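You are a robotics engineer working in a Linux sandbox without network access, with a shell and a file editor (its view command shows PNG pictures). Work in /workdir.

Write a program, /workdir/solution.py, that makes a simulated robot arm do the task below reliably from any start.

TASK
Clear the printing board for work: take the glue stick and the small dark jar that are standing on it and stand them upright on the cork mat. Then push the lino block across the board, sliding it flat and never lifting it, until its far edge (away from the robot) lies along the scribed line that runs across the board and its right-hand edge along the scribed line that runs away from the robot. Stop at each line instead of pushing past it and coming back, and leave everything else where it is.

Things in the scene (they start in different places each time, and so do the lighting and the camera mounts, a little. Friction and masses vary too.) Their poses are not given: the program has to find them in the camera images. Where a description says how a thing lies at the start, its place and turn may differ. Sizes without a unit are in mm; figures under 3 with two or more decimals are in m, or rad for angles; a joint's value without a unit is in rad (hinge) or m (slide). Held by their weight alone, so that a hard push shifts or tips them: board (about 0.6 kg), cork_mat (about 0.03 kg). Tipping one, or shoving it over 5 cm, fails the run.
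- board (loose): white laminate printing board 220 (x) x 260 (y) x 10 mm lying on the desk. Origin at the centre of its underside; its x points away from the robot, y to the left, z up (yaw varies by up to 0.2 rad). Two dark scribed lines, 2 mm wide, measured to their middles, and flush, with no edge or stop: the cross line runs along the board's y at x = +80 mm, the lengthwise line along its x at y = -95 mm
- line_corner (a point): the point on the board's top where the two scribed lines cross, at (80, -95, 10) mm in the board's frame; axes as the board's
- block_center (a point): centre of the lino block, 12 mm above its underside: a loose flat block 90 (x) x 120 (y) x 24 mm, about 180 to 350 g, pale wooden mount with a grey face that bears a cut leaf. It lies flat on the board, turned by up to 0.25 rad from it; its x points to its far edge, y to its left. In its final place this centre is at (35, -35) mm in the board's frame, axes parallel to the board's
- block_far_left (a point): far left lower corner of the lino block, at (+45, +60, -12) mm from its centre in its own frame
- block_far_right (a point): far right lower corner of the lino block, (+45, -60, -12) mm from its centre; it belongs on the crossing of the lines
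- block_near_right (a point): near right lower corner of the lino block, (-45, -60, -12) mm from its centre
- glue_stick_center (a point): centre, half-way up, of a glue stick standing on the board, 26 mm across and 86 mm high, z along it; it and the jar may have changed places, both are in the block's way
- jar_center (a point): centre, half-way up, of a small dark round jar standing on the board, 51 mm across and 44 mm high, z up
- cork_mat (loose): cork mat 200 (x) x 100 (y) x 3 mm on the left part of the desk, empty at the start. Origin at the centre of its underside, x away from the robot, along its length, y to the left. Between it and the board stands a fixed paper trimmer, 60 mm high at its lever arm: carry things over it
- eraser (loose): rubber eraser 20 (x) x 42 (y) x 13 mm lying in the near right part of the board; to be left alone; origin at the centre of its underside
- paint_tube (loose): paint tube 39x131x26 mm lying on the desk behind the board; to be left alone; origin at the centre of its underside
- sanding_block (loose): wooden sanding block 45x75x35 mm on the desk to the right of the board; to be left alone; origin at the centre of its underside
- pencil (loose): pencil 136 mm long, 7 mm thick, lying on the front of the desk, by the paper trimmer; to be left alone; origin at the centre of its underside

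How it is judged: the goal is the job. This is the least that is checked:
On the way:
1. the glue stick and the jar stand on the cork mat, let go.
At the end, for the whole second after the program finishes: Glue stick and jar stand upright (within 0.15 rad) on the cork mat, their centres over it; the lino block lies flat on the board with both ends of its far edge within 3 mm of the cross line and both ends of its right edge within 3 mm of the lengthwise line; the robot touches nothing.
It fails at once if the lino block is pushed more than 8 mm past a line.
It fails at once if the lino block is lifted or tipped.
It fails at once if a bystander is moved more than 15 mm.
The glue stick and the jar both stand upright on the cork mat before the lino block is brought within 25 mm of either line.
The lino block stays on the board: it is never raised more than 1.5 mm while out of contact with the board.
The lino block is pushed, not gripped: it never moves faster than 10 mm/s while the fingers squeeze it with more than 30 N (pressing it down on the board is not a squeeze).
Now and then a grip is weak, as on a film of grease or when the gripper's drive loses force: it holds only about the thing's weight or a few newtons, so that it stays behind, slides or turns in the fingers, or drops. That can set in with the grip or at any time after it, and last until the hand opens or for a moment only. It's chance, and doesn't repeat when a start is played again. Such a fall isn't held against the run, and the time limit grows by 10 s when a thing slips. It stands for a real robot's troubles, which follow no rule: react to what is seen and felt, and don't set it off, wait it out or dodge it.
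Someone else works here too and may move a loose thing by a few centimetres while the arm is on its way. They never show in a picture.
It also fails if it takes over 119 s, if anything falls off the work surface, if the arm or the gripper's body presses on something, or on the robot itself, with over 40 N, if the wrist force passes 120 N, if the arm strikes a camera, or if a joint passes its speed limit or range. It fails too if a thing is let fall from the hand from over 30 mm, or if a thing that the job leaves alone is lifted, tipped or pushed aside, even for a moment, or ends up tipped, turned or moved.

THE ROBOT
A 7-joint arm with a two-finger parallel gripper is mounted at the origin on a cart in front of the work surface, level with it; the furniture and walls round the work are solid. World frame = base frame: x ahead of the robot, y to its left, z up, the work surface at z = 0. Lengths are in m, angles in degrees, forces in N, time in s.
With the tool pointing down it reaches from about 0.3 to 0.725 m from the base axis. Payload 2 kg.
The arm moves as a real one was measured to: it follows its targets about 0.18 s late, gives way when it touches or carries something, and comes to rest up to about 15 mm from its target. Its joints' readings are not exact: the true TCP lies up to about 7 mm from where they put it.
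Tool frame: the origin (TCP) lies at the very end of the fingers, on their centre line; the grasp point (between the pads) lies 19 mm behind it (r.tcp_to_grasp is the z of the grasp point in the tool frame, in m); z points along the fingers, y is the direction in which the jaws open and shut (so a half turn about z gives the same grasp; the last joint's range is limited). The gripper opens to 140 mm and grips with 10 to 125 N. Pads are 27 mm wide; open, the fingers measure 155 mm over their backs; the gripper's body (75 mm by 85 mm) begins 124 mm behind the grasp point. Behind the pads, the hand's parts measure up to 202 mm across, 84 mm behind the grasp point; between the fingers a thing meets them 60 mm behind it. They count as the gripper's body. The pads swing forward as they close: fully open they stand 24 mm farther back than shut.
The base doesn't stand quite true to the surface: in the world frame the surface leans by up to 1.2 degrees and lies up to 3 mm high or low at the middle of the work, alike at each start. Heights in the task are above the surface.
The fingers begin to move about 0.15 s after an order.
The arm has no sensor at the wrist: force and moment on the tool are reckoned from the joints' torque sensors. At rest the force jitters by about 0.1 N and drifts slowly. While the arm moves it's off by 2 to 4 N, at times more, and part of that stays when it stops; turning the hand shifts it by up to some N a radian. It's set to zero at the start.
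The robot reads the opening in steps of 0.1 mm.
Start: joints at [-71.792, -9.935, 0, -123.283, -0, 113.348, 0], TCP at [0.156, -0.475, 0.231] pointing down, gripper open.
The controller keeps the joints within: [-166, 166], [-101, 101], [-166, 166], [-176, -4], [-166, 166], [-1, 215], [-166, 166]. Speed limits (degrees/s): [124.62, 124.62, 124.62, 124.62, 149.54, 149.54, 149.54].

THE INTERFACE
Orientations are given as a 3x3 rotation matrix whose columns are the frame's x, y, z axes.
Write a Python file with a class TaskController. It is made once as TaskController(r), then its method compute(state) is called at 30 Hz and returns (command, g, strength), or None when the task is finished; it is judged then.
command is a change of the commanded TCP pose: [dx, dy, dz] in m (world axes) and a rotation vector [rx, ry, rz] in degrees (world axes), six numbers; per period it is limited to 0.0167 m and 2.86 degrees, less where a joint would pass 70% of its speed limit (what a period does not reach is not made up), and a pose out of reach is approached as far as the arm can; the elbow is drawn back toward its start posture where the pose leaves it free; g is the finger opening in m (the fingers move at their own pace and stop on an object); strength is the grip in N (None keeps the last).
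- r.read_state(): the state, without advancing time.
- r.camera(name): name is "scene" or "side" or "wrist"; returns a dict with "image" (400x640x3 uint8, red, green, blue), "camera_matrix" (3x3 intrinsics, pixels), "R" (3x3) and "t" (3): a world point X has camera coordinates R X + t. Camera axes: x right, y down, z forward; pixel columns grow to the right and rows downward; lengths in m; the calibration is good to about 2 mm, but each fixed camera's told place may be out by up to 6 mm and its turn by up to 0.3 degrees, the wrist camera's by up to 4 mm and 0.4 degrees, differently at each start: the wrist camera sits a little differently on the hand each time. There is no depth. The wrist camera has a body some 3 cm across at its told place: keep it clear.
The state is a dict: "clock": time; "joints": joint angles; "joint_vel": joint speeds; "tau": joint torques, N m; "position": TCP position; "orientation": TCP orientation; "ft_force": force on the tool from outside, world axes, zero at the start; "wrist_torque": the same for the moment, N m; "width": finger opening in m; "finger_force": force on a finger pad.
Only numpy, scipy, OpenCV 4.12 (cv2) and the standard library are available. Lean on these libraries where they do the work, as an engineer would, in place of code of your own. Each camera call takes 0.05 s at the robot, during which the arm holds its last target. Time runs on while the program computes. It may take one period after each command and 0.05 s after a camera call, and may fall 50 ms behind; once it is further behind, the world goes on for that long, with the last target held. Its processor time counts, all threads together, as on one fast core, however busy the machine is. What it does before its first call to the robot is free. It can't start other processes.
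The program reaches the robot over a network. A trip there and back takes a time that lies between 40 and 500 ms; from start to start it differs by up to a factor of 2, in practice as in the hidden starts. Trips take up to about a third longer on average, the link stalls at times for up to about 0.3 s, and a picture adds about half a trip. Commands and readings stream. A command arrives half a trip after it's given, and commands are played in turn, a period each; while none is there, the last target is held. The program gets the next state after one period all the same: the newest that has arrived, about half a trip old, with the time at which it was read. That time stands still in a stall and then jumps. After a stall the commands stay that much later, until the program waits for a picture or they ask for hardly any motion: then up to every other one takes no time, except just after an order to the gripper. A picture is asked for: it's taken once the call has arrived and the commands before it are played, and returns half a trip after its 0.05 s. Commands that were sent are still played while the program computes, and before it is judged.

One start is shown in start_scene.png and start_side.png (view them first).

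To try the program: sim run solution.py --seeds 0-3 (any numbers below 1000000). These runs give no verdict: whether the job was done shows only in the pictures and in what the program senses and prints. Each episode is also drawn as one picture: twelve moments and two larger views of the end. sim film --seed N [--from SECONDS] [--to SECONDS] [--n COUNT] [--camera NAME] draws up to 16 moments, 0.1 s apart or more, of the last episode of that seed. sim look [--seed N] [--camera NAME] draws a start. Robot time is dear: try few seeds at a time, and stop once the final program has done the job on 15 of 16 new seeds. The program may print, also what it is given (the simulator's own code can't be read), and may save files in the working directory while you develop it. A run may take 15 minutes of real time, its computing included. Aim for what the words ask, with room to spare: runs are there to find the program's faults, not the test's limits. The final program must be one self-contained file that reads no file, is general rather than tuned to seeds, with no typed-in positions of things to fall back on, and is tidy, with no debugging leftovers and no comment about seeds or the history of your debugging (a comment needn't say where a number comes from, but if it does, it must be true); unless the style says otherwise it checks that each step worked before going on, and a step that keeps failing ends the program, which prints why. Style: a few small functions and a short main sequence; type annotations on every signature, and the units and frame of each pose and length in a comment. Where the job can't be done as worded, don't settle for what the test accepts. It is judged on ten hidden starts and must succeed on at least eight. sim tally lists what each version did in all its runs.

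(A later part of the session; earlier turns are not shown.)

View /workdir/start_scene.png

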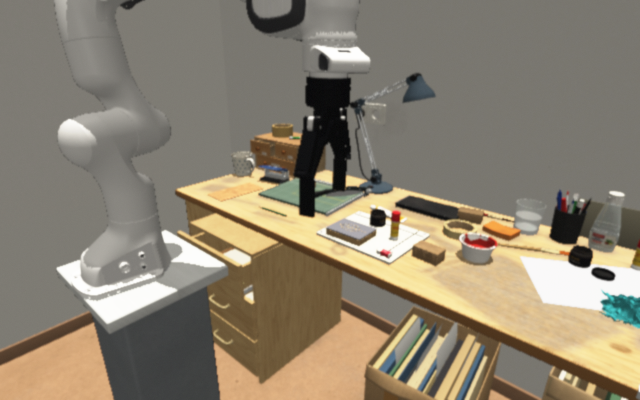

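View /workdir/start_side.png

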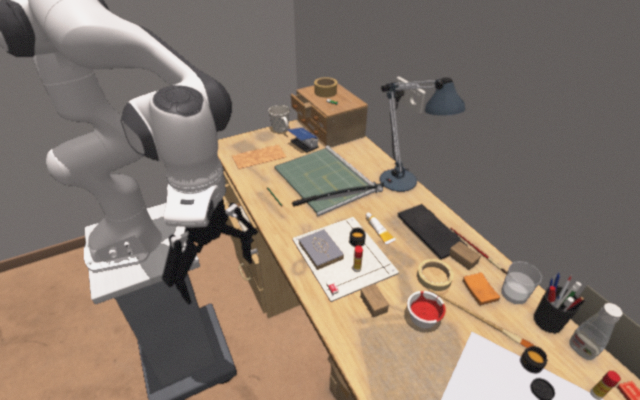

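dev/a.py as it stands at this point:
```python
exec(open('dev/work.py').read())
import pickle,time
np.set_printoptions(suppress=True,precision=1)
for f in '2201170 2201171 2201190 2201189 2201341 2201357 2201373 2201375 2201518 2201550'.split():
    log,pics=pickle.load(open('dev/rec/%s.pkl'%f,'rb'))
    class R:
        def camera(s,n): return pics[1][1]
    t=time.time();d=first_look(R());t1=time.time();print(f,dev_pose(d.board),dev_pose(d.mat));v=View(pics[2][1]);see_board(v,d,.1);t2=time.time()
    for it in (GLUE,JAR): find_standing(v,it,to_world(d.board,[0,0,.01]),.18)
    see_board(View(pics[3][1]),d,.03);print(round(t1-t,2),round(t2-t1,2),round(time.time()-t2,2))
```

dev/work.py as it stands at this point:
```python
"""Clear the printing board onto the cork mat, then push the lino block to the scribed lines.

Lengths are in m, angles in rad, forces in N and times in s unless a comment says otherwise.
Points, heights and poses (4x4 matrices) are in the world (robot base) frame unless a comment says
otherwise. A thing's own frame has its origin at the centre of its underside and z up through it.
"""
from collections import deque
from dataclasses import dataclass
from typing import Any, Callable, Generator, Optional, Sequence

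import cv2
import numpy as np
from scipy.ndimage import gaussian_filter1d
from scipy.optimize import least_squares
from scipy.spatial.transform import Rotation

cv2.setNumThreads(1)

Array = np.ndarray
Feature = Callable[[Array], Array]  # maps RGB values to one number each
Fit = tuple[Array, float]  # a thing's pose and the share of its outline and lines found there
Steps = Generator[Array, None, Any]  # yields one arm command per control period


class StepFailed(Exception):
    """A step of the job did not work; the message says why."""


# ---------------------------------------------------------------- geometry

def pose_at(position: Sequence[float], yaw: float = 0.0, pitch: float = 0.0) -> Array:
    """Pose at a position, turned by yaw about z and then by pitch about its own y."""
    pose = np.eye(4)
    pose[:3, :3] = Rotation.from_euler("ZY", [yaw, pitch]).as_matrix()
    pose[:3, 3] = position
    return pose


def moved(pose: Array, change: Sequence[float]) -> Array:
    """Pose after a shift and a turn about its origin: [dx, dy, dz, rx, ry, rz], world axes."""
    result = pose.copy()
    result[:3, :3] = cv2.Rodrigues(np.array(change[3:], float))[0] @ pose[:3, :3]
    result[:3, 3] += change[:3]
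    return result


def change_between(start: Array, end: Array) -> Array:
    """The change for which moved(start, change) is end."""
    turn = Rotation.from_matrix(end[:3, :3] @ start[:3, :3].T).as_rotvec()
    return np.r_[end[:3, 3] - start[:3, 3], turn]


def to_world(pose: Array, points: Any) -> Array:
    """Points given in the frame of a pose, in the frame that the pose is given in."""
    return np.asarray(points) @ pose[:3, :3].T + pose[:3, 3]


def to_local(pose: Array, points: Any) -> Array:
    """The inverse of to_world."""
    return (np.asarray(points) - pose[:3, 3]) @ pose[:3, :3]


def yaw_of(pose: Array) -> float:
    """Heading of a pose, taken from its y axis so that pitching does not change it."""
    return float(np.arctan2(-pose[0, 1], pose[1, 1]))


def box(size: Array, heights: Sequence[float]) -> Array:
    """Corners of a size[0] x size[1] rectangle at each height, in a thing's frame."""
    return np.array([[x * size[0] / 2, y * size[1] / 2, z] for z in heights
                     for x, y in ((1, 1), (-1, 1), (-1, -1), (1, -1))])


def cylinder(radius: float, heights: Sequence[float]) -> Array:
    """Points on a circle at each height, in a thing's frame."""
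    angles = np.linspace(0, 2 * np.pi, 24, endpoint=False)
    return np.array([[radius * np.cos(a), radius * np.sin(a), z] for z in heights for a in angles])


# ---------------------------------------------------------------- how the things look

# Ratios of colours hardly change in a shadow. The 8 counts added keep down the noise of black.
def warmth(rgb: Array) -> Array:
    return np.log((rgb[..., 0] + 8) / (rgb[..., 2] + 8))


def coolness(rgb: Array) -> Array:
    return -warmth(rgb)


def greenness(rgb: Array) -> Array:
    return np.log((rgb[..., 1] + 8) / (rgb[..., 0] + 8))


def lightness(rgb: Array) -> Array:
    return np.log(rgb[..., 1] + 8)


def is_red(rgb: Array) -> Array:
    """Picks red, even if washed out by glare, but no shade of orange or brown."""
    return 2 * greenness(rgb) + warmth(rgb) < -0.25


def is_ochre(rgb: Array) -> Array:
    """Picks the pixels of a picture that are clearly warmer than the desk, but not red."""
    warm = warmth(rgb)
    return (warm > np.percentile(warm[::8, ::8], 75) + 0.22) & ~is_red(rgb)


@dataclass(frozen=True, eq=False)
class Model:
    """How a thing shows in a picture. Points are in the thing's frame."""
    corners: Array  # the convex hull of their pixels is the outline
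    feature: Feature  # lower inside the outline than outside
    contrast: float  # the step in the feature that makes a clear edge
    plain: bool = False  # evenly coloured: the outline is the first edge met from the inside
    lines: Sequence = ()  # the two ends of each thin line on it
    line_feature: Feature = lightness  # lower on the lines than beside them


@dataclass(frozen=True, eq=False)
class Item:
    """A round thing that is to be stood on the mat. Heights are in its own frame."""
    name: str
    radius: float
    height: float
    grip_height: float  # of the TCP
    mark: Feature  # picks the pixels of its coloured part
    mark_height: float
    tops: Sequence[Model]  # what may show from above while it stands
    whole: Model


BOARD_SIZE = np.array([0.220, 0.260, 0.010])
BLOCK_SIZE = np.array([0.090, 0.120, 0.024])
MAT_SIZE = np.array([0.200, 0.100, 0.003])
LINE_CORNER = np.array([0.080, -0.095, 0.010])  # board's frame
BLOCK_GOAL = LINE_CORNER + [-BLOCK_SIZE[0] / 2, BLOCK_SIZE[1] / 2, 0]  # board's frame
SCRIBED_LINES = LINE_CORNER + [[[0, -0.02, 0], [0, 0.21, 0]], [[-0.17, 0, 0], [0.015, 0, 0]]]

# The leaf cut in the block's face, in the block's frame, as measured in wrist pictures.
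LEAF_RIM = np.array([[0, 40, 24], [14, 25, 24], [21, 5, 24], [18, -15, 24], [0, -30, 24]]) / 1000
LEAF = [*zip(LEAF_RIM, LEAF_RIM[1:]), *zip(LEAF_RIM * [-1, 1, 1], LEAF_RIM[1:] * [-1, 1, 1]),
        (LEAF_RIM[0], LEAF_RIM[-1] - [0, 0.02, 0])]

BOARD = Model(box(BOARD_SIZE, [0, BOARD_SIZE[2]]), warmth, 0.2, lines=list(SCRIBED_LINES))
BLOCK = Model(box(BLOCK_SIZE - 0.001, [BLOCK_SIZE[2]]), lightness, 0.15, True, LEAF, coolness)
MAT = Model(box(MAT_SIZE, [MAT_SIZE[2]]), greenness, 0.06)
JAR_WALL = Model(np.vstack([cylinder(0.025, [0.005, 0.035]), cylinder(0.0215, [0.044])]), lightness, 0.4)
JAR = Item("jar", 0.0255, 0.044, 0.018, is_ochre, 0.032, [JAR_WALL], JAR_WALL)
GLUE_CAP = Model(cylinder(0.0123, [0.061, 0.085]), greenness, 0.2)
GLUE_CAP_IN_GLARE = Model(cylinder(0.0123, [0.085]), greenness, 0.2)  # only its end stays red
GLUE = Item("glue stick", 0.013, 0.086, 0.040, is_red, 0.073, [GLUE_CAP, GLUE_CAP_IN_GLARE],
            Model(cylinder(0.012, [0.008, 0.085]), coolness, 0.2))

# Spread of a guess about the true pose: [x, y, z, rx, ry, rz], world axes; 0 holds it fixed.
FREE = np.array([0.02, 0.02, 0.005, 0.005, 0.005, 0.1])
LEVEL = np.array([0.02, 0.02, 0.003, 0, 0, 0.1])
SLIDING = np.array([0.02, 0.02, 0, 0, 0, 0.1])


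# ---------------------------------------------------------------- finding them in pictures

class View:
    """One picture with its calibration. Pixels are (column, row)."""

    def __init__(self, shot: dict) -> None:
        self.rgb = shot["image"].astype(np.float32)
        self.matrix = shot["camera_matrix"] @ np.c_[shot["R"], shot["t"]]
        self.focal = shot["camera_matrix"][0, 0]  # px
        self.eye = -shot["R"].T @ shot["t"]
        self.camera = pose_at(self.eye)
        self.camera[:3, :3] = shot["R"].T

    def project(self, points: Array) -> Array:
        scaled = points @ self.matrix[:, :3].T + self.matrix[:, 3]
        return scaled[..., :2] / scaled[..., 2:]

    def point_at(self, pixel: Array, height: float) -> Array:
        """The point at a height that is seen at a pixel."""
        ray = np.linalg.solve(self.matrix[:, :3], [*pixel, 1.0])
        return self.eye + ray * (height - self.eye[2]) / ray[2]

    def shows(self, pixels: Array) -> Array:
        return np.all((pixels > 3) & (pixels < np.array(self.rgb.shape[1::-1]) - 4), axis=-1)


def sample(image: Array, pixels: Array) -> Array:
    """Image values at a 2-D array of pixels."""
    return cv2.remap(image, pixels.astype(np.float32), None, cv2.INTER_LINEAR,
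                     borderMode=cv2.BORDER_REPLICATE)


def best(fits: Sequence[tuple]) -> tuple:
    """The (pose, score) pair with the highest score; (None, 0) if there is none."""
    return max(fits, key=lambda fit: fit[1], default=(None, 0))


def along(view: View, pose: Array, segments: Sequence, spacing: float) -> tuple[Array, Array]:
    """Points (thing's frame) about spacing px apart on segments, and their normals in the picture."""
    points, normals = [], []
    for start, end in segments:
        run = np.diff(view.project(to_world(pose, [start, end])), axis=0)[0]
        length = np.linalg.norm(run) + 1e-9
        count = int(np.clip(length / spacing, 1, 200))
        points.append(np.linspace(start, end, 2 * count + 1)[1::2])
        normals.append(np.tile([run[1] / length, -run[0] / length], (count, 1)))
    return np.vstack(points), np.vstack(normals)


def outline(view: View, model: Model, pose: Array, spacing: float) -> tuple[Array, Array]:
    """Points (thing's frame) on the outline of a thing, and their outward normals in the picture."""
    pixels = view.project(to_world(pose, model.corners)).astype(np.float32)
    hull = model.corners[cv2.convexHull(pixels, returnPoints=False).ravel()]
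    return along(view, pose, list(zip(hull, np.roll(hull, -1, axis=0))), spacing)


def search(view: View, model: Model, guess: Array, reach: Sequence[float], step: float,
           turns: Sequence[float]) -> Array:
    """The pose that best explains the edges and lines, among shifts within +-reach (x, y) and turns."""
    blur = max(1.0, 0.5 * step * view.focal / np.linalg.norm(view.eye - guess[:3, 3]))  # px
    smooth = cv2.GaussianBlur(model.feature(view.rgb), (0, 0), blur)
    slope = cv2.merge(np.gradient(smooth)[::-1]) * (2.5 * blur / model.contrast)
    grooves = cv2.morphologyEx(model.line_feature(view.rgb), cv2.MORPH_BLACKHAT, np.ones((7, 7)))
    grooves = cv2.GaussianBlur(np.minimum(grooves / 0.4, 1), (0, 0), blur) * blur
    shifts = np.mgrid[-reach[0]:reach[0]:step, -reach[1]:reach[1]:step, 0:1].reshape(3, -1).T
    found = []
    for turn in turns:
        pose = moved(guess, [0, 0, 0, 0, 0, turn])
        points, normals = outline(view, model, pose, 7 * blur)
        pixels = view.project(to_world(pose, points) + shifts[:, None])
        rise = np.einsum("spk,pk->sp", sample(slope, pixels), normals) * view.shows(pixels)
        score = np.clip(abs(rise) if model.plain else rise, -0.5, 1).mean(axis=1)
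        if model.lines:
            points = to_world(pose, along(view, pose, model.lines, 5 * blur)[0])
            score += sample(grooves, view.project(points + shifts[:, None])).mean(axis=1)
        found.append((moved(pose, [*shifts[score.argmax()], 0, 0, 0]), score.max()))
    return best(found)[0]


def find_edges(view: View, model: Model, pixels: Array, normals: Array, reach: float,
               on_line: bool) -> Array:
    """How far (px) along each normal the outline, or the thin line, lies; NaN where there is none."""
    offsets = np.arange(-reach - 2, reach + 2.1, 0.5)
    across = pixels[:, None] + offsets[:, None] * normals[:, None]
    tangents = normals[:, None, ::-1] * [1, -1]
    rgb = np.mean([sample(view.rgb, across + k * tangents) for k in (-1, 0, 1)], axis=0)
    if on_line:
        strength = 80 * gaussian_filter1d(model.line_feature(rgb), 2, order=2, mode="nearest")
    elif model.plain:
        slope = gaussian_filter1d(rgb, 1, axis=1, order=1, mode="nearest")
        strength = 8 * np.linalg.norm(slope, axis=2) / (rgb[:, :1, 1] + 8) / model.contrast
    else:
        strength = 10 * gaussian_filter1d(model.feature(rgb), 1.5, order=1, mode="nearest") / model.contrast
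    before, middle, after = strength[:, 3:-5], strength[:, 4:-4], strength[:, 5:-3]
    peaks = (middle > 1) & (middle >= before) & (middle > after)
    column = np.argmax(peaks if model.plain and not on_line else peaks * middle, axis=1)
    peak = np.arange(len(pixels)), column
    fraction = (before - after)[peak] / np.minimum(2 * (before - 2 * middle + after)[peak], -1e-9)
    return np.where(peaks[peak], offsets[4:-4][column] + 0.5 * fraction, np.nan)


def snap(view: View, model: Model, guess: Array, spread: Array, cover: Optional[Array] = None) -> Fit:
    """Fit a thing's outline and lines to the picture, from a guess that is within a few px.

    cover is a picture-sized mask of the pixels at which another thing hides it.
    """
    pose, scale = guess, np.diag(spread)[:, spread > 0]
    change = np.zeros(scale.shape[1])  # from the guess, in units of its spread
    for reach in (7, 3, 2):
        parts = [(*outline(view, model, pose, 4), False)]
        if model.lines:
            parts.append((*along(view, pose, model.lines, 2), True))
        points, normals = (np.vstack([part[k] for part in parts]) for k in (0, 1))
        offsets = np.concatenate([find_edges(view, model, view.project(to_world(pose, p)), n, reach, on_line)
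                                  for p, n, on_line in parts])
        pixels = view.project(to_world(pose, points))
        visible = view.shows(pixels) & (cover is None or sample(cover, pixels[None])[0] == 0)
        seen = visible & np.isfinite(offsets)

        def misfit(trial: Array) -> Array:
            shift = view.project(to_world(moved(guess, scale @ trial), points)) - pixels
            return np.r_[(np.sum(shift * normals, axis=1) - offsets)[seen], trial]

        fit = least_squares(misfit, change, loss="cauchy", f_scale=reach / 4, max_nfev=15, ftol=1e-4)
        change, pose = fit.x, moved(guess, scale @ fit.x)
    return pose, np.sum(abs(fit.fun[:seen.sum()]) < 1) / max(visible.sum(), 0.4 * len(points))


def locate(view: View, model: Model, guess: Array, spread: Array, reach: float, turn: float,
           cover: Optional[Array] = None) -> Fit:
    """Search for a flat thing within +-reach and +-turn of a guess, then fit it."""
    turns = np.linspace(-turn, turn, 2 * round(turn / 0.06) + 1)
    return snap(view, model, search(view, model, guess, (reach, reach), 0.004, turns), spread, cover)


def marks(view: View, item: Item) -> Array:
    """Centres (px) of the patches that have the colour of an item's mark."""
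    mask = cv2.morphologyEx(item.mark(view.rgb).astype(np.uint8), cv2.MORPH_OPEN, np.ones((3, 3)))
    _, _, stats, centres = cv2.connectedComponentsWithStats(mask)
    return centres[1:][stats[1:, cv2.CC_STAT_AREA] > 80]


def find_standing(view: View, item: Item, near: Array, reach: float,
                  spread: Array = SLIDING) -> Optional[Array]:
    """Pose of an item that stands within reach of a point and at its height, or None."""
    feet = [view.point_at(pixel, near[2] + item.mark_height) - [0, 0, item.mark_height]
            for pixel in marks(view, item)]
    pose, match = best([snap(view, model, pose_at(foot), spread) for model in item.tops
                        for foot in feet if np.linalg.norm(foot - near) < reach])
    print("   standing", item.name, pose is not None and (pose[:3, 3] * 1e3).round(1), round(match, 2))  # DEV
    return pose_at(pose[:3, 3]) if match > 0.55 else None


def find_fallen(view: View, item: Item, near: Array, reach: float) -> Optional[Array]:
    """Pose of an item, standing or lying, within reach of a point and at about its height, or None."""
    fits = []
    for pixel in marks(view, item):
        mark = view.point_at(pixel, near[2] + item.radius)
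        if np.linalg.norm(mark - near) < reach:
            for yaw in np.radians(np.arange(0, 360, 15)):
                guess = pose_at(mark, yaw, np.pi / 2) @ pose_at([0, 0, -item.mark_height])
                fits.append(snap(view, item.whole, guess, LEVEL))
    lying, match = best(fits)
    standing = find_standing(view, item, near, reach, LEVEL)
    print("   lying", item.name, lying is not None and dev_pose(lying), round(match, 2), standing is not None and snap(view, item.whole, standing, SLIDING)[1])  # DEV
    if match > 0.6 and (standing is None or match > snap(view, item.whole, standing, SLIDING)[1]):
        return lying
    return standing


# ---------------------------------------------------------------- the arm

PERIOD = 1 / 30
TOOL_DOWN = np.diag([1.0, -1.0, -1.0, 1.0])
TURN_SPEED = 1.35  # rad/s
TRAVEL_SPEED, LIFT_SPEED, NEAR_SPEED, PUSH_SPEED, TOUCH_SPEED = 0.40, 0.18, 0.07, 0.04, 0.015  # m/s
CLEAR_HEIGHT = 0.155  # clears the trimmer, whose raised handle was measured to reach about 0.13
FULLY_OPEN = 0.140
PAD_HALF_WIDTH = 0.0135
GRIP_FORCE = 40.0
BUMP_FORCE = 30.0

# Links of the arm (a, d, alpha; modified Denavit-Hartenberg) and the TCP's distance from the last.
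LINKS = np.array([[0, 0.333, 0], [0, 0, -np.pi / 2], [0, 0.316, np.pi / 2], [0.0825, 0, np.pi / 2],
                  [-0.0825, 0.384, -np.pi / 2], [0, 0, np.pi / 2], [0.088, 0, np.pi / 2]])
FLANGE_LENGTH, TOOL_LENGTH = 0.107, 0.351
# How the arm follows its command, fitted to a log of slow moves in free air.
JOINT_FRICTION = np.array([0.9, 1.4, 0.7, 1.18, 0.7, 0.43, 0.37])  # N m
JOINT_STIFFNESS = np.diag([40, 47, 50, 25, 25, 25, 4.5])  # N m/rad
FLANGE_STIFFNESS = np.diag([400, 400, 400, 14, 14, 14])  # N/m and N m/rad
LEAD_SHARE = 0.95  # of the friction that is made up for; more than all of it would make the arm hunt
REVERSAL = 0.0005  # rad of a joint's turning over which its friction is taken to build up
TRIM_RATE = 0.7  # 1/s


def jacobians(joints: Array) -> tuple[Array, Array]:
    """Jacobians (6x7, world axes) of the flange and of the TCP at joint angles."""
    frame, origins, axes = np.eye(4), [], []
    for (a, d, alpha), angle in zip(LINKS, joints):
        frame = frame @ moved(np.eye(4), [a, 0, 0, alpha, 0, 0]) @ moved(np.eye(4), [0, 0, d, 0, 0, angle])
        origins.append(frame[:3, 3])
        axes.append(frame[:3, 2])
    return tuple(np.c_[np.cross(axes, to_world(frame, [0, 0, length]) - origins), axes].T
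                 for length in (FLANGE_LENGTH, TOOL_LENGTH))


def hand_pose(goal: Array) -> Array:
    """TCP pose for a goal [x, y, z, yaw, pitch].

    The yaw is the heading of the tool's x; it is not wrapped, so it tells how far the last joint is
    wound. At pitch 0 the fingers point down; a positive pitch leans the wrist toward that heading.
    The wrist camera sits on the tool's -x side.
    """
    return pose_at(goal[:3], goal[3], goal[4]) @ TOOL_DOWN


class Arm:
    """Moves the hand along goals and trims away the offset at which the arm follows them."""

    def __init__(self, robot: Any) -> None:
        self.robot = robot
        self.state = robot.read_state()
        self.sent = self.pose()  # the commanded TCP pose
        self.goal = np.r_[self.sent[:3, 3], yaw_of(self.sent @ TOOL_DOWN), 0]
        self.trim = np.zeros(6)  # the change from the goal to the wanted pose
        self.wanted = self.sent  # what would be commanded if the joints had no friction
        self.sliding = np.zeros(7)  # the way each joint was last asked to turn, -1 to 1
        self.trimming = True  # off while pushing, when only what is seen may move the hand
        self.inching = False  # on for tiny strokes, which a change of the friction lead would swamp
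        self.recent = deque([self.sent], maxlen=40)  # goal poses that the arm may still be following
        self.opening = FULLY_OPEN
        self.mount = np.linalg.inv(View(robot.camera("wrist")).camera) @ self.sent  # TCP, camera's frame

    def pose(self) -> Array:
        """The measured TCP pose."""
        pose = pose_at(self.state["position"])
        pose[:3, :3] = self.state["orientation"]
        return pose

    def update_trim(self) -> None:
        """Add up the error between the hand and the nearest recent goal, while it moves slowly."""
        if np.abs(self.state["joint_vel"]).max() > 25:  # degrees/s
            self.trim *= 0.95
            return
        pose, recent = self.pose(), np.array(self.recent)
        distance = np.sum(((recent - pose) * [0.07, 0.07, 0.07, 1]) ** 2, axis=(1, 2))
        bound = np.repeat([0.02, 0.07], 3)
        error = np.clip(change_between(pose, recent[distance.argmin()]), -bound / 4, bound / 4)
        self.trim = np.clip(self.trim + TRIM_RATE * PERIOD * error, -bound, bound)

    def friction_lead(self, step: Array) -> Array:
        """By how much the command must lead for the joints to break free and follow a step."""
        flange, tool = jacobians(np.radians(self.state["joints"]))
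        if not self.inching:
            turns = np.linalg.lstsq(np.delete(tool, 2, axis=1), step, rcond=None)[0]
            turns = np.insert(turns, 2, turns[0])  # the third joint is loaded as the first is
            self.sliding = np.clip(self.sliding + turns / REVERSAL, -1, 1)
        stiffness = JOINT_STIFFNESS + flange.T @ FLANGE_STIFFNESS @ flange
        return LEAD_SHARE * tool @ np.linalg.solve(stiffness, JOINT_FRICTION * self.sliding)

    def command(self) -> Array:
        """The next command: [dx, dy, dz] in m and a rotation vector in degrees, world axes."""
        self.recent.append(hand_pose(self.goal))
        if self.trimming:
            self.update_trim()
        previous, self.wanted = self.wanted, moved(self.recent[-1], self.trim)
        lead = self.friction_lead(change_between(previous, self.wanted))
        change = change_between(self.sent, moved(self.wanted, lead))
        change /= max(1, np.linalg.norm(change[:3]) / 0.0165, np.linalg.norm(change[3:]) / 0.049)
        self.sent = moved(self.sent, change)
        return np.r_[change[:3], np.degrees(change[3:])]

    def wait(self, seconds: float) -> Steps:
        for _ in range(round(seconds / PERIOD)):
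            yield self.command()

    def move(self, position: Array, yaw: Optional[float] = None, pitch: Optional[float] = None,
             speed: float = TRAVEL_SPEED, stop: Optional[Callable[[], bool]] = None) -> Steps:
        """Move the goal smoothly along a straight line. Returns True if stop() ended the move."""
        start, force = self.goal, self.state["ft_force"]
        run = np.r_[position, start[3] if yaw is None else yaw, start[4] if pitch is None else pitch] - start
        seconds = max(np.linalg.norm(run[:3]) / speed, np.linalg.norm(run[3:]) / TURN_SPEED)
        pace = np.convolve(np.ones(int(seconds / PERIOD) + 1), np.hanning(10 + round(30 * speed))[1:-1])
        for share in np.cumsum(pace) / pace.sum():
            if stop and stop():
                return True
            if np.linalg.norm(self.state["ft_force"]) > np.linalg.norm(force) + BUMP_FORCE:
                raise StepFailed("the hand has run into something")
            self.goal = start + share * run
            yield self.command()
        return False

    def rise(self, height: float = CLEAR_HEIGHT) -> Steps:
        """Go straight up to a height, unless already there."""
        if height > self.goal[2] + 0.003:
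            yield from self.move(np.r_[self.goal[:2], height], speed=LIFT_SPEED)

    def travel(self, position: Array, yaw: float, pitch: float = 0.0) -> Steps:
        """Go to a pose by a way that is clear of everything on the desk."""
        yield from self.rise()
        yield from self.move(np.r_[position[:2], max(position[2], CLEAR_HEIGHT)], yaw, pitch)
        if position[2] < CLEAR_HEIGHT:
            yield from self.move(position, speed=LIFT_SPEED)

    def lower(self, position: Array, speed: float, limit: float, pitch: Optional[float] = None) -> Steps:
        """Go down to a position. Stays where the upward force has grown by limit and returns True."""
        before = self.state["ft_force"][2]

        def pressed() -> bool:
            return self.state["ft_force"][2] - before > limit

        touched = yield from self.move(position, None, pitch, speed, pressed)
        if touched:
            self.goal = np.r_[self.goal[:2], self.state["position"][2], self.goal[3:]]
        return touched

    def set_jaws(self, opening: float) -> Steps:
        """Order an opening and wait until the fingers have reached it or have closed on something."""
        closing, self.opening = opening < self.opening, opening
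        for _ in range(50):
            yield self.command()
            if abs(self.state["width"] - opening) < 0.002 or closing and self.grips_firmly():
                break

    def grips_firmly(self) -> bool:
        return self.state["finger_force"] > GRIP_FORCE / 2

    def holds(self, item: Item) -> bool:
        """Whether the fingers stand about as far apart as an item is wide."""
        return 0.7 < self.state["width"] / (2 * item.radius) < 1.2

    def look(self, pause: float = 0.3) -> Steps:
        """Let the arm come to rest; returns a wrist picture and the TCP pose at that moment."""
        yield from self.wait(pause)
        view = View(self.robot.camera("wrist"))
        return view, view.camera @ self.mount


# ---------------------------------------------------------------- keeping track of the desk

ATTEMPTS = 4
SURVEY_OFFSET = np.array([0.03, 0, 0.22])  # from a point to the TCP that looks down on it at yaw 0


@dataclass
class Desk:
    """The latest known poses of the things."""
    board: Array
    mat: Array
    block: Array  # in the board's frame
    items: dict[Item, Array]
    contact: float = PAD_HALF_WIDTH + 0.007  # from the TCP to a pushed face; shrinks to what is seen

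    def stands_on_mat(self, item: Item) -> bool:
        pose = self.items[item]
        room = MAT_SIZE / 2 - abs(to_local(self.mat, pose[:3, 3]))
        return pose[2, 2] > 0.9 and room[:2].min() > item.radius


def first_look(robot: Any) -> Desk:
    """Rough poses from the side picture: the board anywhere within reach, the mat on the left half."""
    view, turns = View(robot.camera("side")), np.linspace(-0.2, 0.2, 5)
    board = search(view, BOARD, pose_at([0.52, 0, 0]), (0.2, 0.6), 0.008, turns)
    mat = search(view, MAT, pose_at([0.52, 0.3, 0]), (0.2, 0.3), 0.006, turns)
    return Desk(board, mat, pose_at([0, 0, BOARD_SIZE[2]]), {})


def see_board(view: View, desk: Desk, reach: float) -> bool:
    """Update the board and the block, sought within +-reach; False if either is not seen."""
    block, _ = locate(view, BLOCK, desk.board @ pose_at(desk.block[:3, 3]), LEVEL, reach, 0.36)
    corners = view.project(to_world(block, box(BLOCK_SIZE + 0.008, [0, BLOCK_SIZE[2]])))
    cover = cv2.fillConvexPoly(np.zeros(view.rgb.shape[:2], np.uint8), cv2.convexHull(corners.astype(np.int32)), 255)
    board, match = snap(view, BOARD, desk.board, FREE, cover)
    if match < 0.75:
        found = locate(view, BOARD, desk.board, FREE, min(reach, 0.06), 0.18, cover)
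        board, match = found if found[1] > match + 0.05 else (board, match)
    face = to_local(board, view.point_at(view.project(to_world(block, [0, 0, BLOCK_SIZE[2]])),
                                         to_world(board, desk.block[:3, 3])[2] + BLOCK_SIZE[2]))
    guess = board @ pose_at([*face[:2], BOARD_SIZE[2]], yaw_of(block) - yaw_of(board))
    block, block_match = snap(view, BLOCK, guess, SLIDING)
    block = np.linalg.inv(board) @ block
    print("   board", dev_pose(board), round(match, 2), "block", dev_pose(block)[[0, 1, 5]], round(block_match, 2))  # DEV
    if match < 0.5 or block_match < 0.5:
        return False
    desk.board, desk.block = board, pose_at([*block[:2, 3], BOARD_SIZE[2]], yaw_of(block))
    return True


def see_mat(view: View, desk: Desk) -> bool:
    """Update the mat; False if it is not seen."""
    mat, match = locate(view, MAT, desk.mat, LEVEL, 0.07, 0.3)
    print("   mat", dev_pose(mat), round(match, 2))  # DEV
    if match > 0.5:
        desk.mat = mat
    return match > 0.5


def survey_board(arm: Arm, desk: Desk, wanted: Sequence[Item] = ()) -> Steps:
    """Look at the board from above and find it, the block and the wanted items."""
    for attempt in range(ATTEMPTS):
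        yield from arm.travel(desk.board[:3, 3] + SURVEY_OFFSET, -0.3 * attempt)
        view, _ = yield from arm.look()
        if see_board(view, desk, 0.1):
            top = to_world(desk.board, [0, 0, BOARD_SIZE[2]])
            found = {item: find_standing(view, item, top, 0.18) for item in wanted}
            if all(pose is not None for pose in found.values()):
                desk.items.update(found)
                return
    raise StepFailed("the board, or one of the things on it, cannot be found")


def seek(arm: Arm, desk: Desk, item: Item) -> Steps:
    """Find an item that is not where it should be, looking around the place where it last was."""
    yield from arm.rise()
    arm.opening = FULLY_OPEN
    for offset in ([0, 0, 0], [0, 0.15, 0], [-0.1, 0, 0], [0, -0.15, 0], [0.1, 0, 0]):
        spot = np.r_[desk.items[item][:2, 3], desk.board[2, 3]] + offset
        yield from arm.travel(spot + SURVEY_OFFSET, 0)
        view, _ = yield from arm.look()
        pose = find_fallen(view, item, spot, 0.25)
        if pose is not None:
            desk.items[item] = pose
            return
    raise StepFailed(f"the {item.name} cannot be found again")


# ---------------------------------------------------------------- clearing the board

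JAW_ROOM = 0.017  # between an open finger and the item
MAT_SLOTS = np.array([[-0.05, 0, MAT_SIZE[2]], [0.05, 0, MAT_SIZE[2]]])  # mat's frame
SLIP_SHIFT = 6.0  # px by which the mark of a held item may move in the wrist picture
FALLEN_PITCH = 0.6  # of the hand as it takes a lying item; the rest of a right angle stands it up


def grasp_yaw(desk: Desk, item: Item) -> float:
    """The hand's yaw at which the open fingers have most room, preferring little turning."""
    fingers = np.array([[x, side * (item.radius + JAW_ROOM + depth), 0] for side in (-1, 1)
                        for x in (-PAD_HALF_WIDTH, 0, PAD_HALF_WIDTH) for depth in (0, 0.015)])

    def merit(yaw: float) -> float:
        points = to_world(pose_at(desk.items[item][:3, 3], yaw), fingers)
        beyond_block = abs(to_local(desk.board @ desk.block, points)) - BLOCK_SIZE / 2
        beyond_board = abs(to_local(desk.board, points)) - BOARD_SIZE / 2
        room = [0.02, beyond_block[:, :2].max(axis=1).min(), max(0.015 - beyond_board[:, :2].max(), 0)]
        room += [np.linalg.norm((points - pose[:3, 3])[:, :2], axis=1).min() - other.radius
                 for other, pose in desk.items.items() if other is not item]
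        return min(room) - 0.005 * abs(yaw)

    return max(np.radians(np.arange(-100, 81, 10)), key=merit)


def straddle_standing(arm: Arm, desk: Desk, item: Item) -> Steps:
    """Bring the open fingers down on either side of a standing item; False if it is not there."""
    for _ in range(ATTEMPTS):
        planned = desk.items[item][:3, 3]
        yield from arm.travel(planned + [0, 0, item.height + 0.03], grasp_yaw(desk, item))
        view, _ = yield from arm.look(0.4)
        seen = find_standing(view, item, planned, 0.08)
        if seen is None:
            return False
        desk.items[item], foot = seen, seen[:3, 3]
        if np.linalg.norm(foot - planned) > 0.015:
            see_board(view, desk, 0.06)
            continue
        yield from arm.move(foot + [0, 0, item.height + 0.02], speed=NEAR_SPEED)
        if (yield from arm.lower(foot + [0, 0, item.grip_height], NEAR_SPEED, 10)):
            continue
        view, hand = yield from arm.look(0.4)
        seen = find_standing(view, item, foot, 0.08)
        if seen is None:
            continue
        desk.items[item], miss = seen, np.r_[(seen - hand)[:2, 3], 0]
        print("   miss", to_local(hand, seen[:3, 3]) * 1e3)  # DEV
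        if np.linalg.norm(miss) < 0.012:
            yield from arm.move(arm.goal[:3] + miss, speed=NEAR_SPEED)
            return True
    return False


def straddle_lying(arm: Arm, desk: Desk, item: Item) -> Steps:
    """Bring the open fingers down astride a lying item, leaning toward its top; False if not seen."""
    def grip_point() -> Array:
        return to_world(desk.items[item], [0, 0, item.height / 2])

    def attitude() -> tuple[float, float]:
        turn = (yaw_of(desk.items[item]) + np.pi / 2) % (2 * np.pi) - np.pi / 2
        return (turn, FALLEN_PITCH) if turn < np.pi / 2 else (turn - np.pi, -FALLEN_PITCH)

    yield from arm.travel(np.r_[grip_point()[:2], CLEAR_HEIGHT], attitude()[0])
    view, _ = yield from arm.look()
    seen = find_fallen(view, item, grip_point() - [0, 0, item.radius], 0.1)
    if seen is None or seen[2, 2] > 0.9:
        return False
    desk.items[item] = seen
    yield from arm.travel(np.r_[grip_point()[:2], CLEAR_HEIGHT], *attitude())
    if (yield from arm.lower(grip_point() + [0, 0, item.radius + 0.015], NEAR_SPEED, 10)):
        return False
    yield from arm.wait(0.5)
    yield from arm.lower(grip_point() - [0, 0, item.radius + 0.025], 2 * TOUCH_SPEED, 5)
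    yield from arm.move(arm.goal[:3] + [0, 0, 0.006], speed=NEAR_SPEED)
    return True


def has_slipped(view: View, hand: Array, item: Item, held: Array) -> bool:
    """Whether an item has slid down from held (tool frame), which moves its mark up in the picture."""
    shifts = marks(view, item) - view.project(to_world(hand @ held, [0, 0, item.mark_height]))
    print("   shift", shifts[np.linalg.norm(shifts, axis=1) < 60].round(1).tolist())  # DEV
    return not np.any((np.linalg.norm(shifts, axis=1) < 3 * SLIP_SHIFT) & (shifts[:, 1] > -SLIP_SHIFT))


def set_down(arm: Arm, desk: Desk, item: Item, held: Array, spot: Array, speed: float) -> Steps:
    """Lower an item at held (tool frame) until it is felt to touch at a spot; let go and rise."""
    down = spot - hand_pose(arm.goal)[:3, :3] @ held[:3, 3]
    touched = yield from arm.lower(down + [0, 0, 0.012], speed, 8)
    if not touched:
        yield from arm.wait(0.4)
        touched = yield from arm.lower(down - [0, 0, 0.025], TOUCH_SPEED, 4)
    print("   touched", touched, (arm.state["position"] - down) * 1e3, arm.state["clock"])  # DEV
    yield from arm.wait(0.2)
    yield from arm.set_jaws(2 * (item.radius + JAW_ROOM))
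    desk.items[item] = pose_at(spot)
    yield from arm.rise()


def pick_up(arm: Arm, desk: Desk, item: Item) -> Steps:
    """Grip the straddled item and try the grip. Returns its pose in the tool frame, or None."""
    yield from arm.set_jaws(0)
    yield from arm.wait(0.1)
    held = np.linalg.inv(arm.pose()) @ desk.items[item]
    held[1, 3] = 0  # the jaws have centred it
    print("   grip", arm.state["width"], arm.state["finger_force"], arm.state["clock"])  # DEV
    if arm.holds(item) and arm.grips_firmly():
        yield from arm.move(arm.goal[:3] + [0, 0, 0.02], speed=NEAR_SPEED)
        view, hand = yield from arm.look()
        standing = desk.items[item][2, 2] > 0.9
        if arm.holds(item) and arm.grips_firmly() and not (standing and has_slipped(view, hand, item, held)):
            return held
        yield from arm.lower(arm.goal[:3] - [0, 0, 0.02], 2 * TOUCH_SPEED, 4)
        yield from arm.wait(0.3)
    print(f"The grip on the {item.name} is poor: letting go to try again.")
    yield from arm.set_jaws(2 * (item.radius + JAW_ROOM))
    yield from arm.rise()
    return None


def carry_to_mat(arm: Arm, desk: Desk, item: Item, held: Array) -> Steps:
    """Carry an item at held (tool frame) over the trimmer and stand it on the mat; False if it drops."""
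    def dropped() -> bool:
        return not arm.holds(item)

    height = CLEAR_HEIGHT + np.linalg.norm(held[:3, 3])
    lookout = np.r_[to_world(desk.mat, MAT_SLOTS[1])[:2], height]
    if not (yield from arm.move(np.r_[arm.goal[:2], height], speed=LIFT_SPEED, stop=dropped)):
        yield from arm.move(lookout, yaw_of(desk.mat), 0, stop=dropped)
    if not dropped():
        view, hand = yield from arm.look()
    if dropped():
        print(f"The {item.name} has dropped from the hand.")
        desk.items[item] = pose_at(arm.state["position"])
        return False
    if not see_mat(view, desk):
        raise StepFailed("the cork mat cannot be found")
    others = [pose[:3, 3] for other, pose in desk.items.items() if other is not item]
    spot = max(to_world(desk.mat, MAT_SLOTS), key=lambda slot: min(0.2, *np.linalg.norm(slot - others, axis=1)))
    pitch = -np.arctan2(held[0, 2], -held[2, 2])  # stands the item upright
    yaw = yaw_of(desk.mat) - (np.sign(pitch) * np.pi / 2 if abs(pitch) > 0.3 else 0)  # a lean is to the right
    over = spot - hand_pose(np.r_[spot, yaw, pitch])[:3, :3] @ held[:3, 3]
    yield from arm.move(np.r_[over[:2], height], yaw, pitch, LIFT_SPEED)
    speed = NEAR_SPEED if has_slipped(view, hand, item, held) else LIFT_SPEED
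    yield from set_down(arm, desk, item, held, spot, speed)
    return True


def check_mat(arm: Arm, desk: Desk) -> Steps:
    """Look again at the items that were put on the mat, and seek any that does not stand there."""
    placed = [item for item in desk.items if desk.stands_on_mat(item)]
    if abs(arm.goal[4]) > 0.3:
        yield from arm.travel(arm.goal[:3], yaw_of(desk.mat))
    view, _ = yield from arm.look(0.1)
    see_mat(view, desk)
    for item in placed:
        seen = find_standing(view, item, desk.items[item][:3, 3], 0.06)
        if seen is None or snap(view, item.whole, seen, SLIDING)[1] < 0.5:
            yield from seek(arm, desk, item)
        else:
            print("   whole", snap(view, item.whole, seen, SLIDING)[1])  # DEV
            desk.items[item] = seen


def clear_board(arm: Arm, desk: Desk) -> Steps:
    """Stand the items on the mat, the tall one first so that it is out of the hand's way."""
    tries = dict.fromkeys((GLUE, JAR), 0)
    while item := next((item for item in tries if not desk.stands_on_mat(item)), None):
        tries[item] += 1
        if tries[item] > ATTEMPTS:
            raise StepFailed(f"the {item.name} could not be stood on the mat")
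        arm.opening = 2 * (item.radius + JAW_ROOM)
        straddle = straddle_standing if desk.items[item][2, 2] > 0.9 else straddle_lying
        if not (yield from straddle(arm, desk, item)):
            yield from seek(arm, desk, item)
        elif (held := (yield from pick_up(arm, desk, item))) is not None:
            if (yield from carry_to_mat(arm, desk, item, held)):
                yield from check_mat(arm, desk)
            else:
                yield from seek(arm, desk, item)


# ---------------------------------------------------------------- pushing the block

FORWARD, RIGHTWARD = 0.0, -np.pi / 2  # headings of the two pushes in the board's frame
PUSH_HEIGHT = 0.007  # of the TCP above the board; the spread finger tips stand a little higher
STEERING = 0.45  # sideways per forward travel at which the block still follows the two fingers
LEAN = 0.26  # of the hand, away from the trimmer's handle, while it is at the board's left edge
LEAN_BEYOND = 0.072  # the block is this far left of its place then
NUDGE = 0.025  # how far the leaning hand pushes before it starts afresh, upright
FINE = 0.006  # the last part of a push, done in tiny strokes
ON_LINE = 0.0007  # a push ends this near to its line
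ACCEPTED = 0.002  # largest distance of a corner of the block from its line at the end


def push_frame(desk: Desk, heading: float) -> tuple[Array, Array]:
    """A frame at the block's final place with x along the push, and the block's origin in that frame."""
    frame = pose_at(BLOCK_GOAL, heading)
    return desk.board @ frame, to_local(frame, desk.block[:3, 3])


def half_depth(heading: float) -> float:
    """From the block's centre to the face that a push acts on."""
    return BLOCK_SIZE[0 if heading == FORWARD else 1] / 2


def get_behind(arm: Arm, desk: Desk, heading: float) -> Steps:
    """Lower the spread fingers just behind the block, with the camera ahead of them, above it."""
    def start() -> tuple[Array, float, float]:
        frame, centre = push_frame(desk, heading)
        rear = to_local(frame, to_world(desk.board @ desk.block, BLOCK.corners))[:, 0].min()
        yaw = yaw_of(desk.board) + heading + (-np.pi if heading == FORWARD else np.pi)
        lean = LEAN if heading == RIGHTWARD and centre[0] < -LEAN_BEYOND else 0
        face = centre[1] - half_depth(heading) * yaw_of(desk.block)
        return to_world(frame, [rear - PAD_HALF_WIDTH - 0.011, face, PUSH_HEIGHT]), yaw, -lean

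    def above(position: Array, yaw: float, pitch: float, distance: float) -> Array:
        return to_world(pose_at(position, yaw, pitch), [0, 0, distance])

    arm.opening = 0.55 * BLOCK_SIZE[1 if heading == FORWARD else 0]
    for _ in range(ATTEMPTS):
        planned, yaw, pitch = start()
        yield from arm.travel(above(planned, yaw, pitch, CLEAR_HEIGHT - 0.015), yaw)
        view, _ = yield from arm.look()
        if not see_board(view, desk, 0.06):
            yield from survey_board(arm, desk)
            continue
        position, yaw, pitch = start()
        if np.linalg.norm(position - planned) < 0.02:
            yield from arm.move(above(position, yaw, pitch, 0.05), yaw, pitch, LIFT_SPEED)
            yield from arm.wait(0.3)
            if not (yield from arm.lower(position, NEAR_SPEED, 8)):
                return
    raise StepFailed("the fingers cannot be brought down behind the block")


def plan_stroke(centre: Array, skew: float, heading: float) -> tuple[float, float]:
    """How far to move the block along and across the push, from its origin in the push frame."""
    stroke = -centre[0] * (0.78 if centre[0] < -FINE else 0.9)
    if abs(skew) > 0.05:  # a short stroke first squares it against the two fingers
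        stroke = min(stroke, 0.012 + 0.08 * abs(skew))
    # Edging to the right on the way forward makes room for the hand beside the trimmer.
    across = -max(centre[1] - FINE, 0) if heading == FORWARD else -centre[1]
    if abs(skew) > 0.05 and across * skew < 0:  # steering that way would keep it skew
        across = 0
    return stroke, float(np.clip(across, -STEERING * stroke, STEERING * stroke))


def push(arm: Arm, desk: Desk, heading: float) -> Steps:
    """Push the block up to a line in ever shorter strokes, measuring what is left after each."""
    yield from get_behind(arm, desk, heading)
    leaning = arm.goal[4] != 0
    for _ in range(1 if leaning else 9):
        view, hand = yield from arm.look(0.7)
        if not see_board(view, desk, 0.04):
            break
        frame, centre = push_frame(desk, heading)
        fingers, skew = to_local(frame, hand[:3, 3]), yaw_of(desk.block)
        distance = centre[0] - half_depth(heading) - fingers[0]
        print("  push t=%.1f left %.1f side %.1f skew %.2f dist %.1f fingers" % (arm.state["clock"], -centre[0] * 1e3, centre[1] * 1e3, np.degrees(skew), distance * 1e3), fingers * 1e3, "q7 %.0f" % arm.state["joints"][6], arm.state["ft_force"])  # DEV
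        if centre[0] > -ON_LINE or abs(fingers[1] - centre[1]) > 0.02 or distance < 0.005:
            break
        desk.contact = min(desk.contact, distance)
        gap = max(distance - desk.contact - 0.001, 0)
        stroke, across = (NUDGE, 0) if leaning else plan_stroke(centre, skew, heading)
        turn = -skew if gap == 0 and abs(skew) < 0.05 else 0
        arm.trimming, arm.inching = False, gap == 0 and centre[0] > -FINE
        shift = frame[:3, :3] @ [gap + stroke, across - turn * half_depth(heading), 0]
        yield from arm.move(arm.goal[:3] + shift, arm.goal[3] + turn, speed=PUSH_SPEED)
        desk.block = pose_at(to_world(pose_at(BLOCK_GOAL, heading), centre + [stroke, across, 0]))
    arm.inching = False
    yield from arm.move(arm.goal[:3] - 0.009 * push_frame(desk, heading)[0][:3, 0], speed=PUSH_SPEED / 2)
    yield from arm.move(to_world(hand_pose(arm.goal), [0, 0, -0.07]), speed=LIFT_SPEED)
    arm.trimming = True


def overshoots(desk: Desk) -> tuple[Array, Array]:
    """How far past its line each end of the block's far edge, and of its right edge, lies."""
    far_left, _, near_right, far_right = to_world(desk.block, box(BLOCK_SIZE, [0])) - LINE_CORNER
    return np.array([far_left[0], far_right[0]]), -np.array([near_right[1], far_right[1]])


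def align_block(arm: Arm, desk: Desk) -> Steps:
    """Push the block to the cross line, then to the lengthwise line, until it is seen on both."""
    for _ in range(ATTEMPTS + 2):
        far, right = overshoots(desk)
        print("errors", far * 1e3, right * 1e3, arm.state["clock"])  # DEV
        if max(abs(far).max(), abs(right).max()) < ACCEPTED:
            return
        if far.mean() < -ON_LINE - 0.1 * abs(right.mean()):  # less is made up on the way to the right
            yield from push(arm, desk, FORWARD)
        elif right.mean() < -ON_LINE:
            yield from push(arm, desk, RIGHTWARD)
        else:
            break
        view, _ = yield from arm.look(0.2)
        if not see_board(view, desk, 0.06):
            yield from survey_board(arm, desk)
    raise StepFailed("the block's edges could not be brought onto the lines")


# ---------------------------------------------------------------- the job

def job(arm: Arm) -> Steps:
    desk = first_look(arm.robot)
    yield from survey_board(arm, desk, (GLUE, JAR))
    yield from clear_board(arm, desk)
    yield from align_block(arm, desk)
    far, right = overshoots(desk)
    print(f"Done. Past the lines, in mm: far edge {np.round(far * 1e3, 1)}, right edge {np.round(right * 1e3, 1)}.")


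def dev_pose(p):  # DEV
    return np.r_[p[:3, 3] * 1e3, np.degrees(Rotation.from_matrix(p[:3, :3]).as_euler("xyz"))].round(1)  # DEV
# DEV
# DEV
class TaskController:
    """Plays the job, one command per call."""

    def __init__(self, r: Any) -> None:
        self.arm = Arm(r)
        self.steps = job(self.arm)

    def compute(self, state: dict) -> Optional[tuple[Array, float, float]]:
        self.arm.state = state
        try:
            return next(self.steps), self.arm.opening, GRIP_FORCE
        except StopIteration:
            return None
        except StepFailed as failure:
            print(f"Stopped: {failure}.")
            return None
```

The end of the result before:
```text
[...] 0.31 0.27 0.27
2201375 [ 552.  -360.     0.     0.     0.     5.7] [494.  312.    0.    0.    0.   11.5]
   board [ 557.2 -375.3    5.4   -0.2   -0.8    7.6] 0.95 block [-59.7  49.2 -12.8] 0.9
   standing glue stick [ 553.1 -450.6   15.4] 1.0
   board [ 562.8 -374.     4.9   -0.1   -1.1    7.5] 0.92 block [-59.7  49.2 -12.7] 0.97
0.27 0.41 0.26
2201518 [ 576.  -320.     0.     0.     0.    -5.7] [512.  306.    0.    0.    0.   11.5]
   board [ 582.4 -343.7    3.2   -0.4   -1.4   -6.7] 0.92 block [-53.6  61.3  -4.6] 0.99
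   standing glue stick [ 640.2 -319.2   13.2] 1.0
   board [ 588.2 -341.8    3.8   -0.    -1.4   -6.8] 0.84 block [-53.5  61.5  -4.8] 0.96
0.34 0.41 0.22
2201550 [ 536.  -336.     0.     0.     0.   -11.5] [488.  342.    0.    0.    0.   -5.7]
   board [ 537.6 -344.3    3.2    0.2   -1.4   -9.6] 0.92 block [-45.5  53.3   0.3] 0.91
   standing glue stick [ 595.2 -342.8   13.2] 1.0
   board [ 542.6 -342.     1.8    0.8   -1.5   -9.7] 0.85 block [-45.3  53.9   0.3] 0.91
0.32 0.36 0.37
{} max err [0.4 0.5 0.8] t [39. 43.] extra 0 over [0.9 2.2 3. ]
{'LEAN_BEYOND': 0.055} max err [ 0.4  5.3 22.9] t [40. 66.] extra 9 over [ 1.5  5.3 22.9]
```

```bash
cd /workdir; sed -i 's/leaning = arm.goal\[4\] != 0/leaning = abs(arm.goal[4]) > LEAN \/ 2/' dev/work.py; cat > dev/ba.py <<'E'
exec(open('dev/work.py').read())
import pickle,sys,io,contextlib
np.set_printoptions(suppress=True,precision=4)
def go(f,idx):
    log,pics=pickle.load(open('dev/rec/%s.pkl'%f,'rb'))
    class R:
        def camera(s,n): return pics[1][1]
    d=first_look(R());D=[]
    for i in idx:
        c=pics[i][1];v=View(c)
        with contextlib.redirect_stdout(io.StringIO()): see_board(v,d,.1)
        obs=[]
        cover=cv2.fillConvexPoly(np.zeros((400,640),'u1'),cv2.convexHull(v.project(to_world(d.board@d.block,box(BLOCK_SIZE+.008,[0,.024]))).astype('i4')),255)
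        for m,p in ((BOARD,d.board),(BLOCK,d.board@d.block)):
            for (pt,nn),ln in ((outline(v,m,p,5),False),(along(v,p,m.lines,4),True)):
                u=v.project(to_world(p,pt));o=find_edges(v,m,u,nn,3,ln);ok=np.isfinite(o)&v.shows(u)
                if m is BOARD: ok&=sample(cover,u[None])[0]==0
                obs.append((m is BLOCK,ln,pt[ok],nn[ok],(u+nn*o[:,None])[ok]))
        D.append((v,c['camera_matrix'],d.board,d.block,obs))
    def res(x,mask):
        g=x[:6]*mask;out=[x[:6]*.1]
        for k,(v,K,B,L,obs) in enumerate(D):
            y=x[6+9*k:15+9*k];b=moved(B,y[:6]);l=b@moved(L,[y[6],y[7],g[2],0,0,y[8]])
            for isb,ln,pt,nn,e in obs:
                if not ln: pt=pt+np.sign(pt)*[1,1,0]*(g[3] if isb else g[4])
                n=(v.project(to_world(l if isb else b,pt))-K[:2,2])/K[0,0];r2=(n**2).sum(1)[:,None]
                n=n*(1+g[0]*r2+g[5]*r2**2+g[1]);out.append(((n*K[0,0]+K[:2,2]-e)*nn).sum(1))
        return np.concatenate(out)
    for mask in ([0]*6,[1,0,0,0,0,0],[1,0,0,1,1,0],[1,1,1,1,1,1]):
        r=least_squares(res,np.zeros(6+9*len(D)),args=(np.array(mask),),loss='cauchy',f_scale=.5,max_nfev=30,x_scale='jac')
        print(f,round(r.cost,1),'k1,f,h,blk,brd,k2',r.x[:6]*mask)
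    for k,dd in enumerate(D): y=r.x[6+9*k:15+9*k];print(dev_pose(moved(dd[2],y[:6])),((dd[3][:2,3]+y[6:8])*1e3).round(1))
go('2207013',[2,13,14,18,19,20,31,34,38])
for f in '2201170 2201171 2201190 2201189 2201341'.split(): go(f,[2,3])
E
OMP_NUM_THREADS=1 python3 dev/ba.py
```

```text
2207013 155.5 k1,f,h,blk,brd,k2 [0. 0. 0. 0. 0. 0.]
2207013 144.2 k1,f,h,blk,brd,k2 [-0.0142  0.      0.      0.      0.     -0.    ]
2207013 124.5 k1,f,h,blk,brd,k2 [-0.0055 -0.     -0.      0.     -0.0006  0.    ]
2207013 117.5 k1,f,h,blk,brd,k2 [-0.0118 -0.0088 -0.0019  0.0003 -0.0007  0.0037]
[ 532.8 -369.6   11.7   -0.8   -1.6   -9.8] [-51.2  60.3]
[ 532.4 -364.6   11.6    0.2   -1.6   -9.8] [-51.4  60.5]
[ 531.2 -366.2    9.8    0.1   -1.4   -9.9] [-51.9  60.8]
[ 533.  -365.6   11.5    0.1   -1.6   -9.8] [-30.1  66.8]
[ 531.4 -367.     9.3   -0.1   -1.4   -9.9] [-30.5  67.2]
[ 531.8 -366.2   10.4    0.1   -1.5   -9.9] [-30.2  67. ]
[ 530.5 -369.     9.    -0.1   -1.3   -9.8] [31.7 45.7]
[ 534.3 -368.2   10.5   -0.3   -2.    -9.8] [34.9 44.4]
[ 531.  -368.6    8.8   -0.5   -1.7   -9.8] [ 30.1 -29.1]
2201170 24.1 k1,f,h,blk,brd,k2 [0. 0. 0. 0. 0. 0.]
2201170 23.0 k1,f,h,blk,brd,k2 [-0.018  0.     0.     0.     0.     0.   ]
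2201170 20.8 k1,f,h,blk,brd,k2 [ 0.0023  0.     -0.      0.0001 -0.0006 -0.    ]
2201170 19.0 k1,f,h,blk,brd,k2 [ 0.0082 -0.0226 -0.0053  0.0007 -0.0006 -0.0106]
[ 527.2 -327.3   13.7   -0.2   -1.7   -8.4] [-55.3  54.3]
[ 532.  -324.8   12.9    0.4   -1.5   -8.4] [-55.1  52.6]
2201171 25.8 k1,f,h,blk,brd,k2 [0. 0. 0. 0. 0. 0.]
2201171 25.4 k1,f,h,blk,brd,k2 [-0.0107 -0.     -0.     -0.     -0.     -0.    ]
2201171 24.0 k1,f,h,blk,brd,k2 [ 0.0044 -0.     -0.      0.0001 -0.0004  0.    ]
2201171 23.5 k1,f,h,blk,brd,k2 [ 0.0062 -0.0081 -0.0029  0.0005 -0.0005 -0.0043]
[ 548.2 -341.6    9.7   -0.9   -1.7    3.1] [-48.4  41. ]
[ 554.1 -339.6   10.1   -0.2   -1.6    3.1] [-48.9  39.9]
2201190 27.4 k1,f,h,blk,brd,k2 [0. 0. 0. 0. 0. 0.]
2201190 25.6 k1,f,h,blk,brd,k2 [-0.0236 -0.     -0.      0.     -0.      0.    ]
2201190 19.3 k1,f,h,blk,brd,k2 [ 0.0088  0.     -0.      0.0003 -0.0007  0.    ]
2201190 17.6 k1,f,h,blk,brd,k2 [-0.01   -0.056  -0.0045  0.0007 -0.0007  0.0054]
[ 557.6 -341.1   26.5   -0.3   -2.1   -8.2] [-45.7  51.3]
[ 564.2 -339.1   27.5   -0.3   -2.2   -8.2] [-45.6  49.9]
2201189 28.8 k1,f,h,blk,brd,k2 [0. 0. 0. 0. 0. 0.]
2201189 25.8 k1,f,h,blk,brd,k2 [-0.0276 -0.     -0.     -0.      0.     -0.    ]
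2201189 21.0 k1,f,h,blk,brd,k2 [ 0.0021  0.     -0.      0.0003 -0.0007 -0.    ]
2201189 20.2 k1,f,h,blk,brd,k2 [-0.0109 -0.0152 -0.0042  0.0008 -0.0007  0.0052]
[ 549.9 -342.7   11.3   -0.4   -1.4   -3.9] [-58.8  61.8]
[ 554.7 -341.1   11.6   -0.2   -1.5   -4. ] [-58.7  61. ]
2201341 25.3 k1,f,h,blk,brd,k2 [0. 0. 0. 0. 0. 0.]
2201341 23.2 k1,f,h,blk,brd,k2 [-0.0222  0.     -0.     -0.      0.     -0.    ]
2201341 15.7 k1,f,h,blk,brd,k2 [ 0.005   0.     -0.      0.0004 -0.0007  0.    ]
2201341 14.4 k1,f,h,blk,brd,k2 [-0.0038 -0.0256 -0.0046  0.0008 -0.0007  0.0006]
[ 500.4 -403.4   19.    -0.7   -1.7   -1.6] [-49.1  40.9]
[ 506.7 -401.4   20.1   -0.1   -1.7   -1.6] [-49.1  39.9]
```

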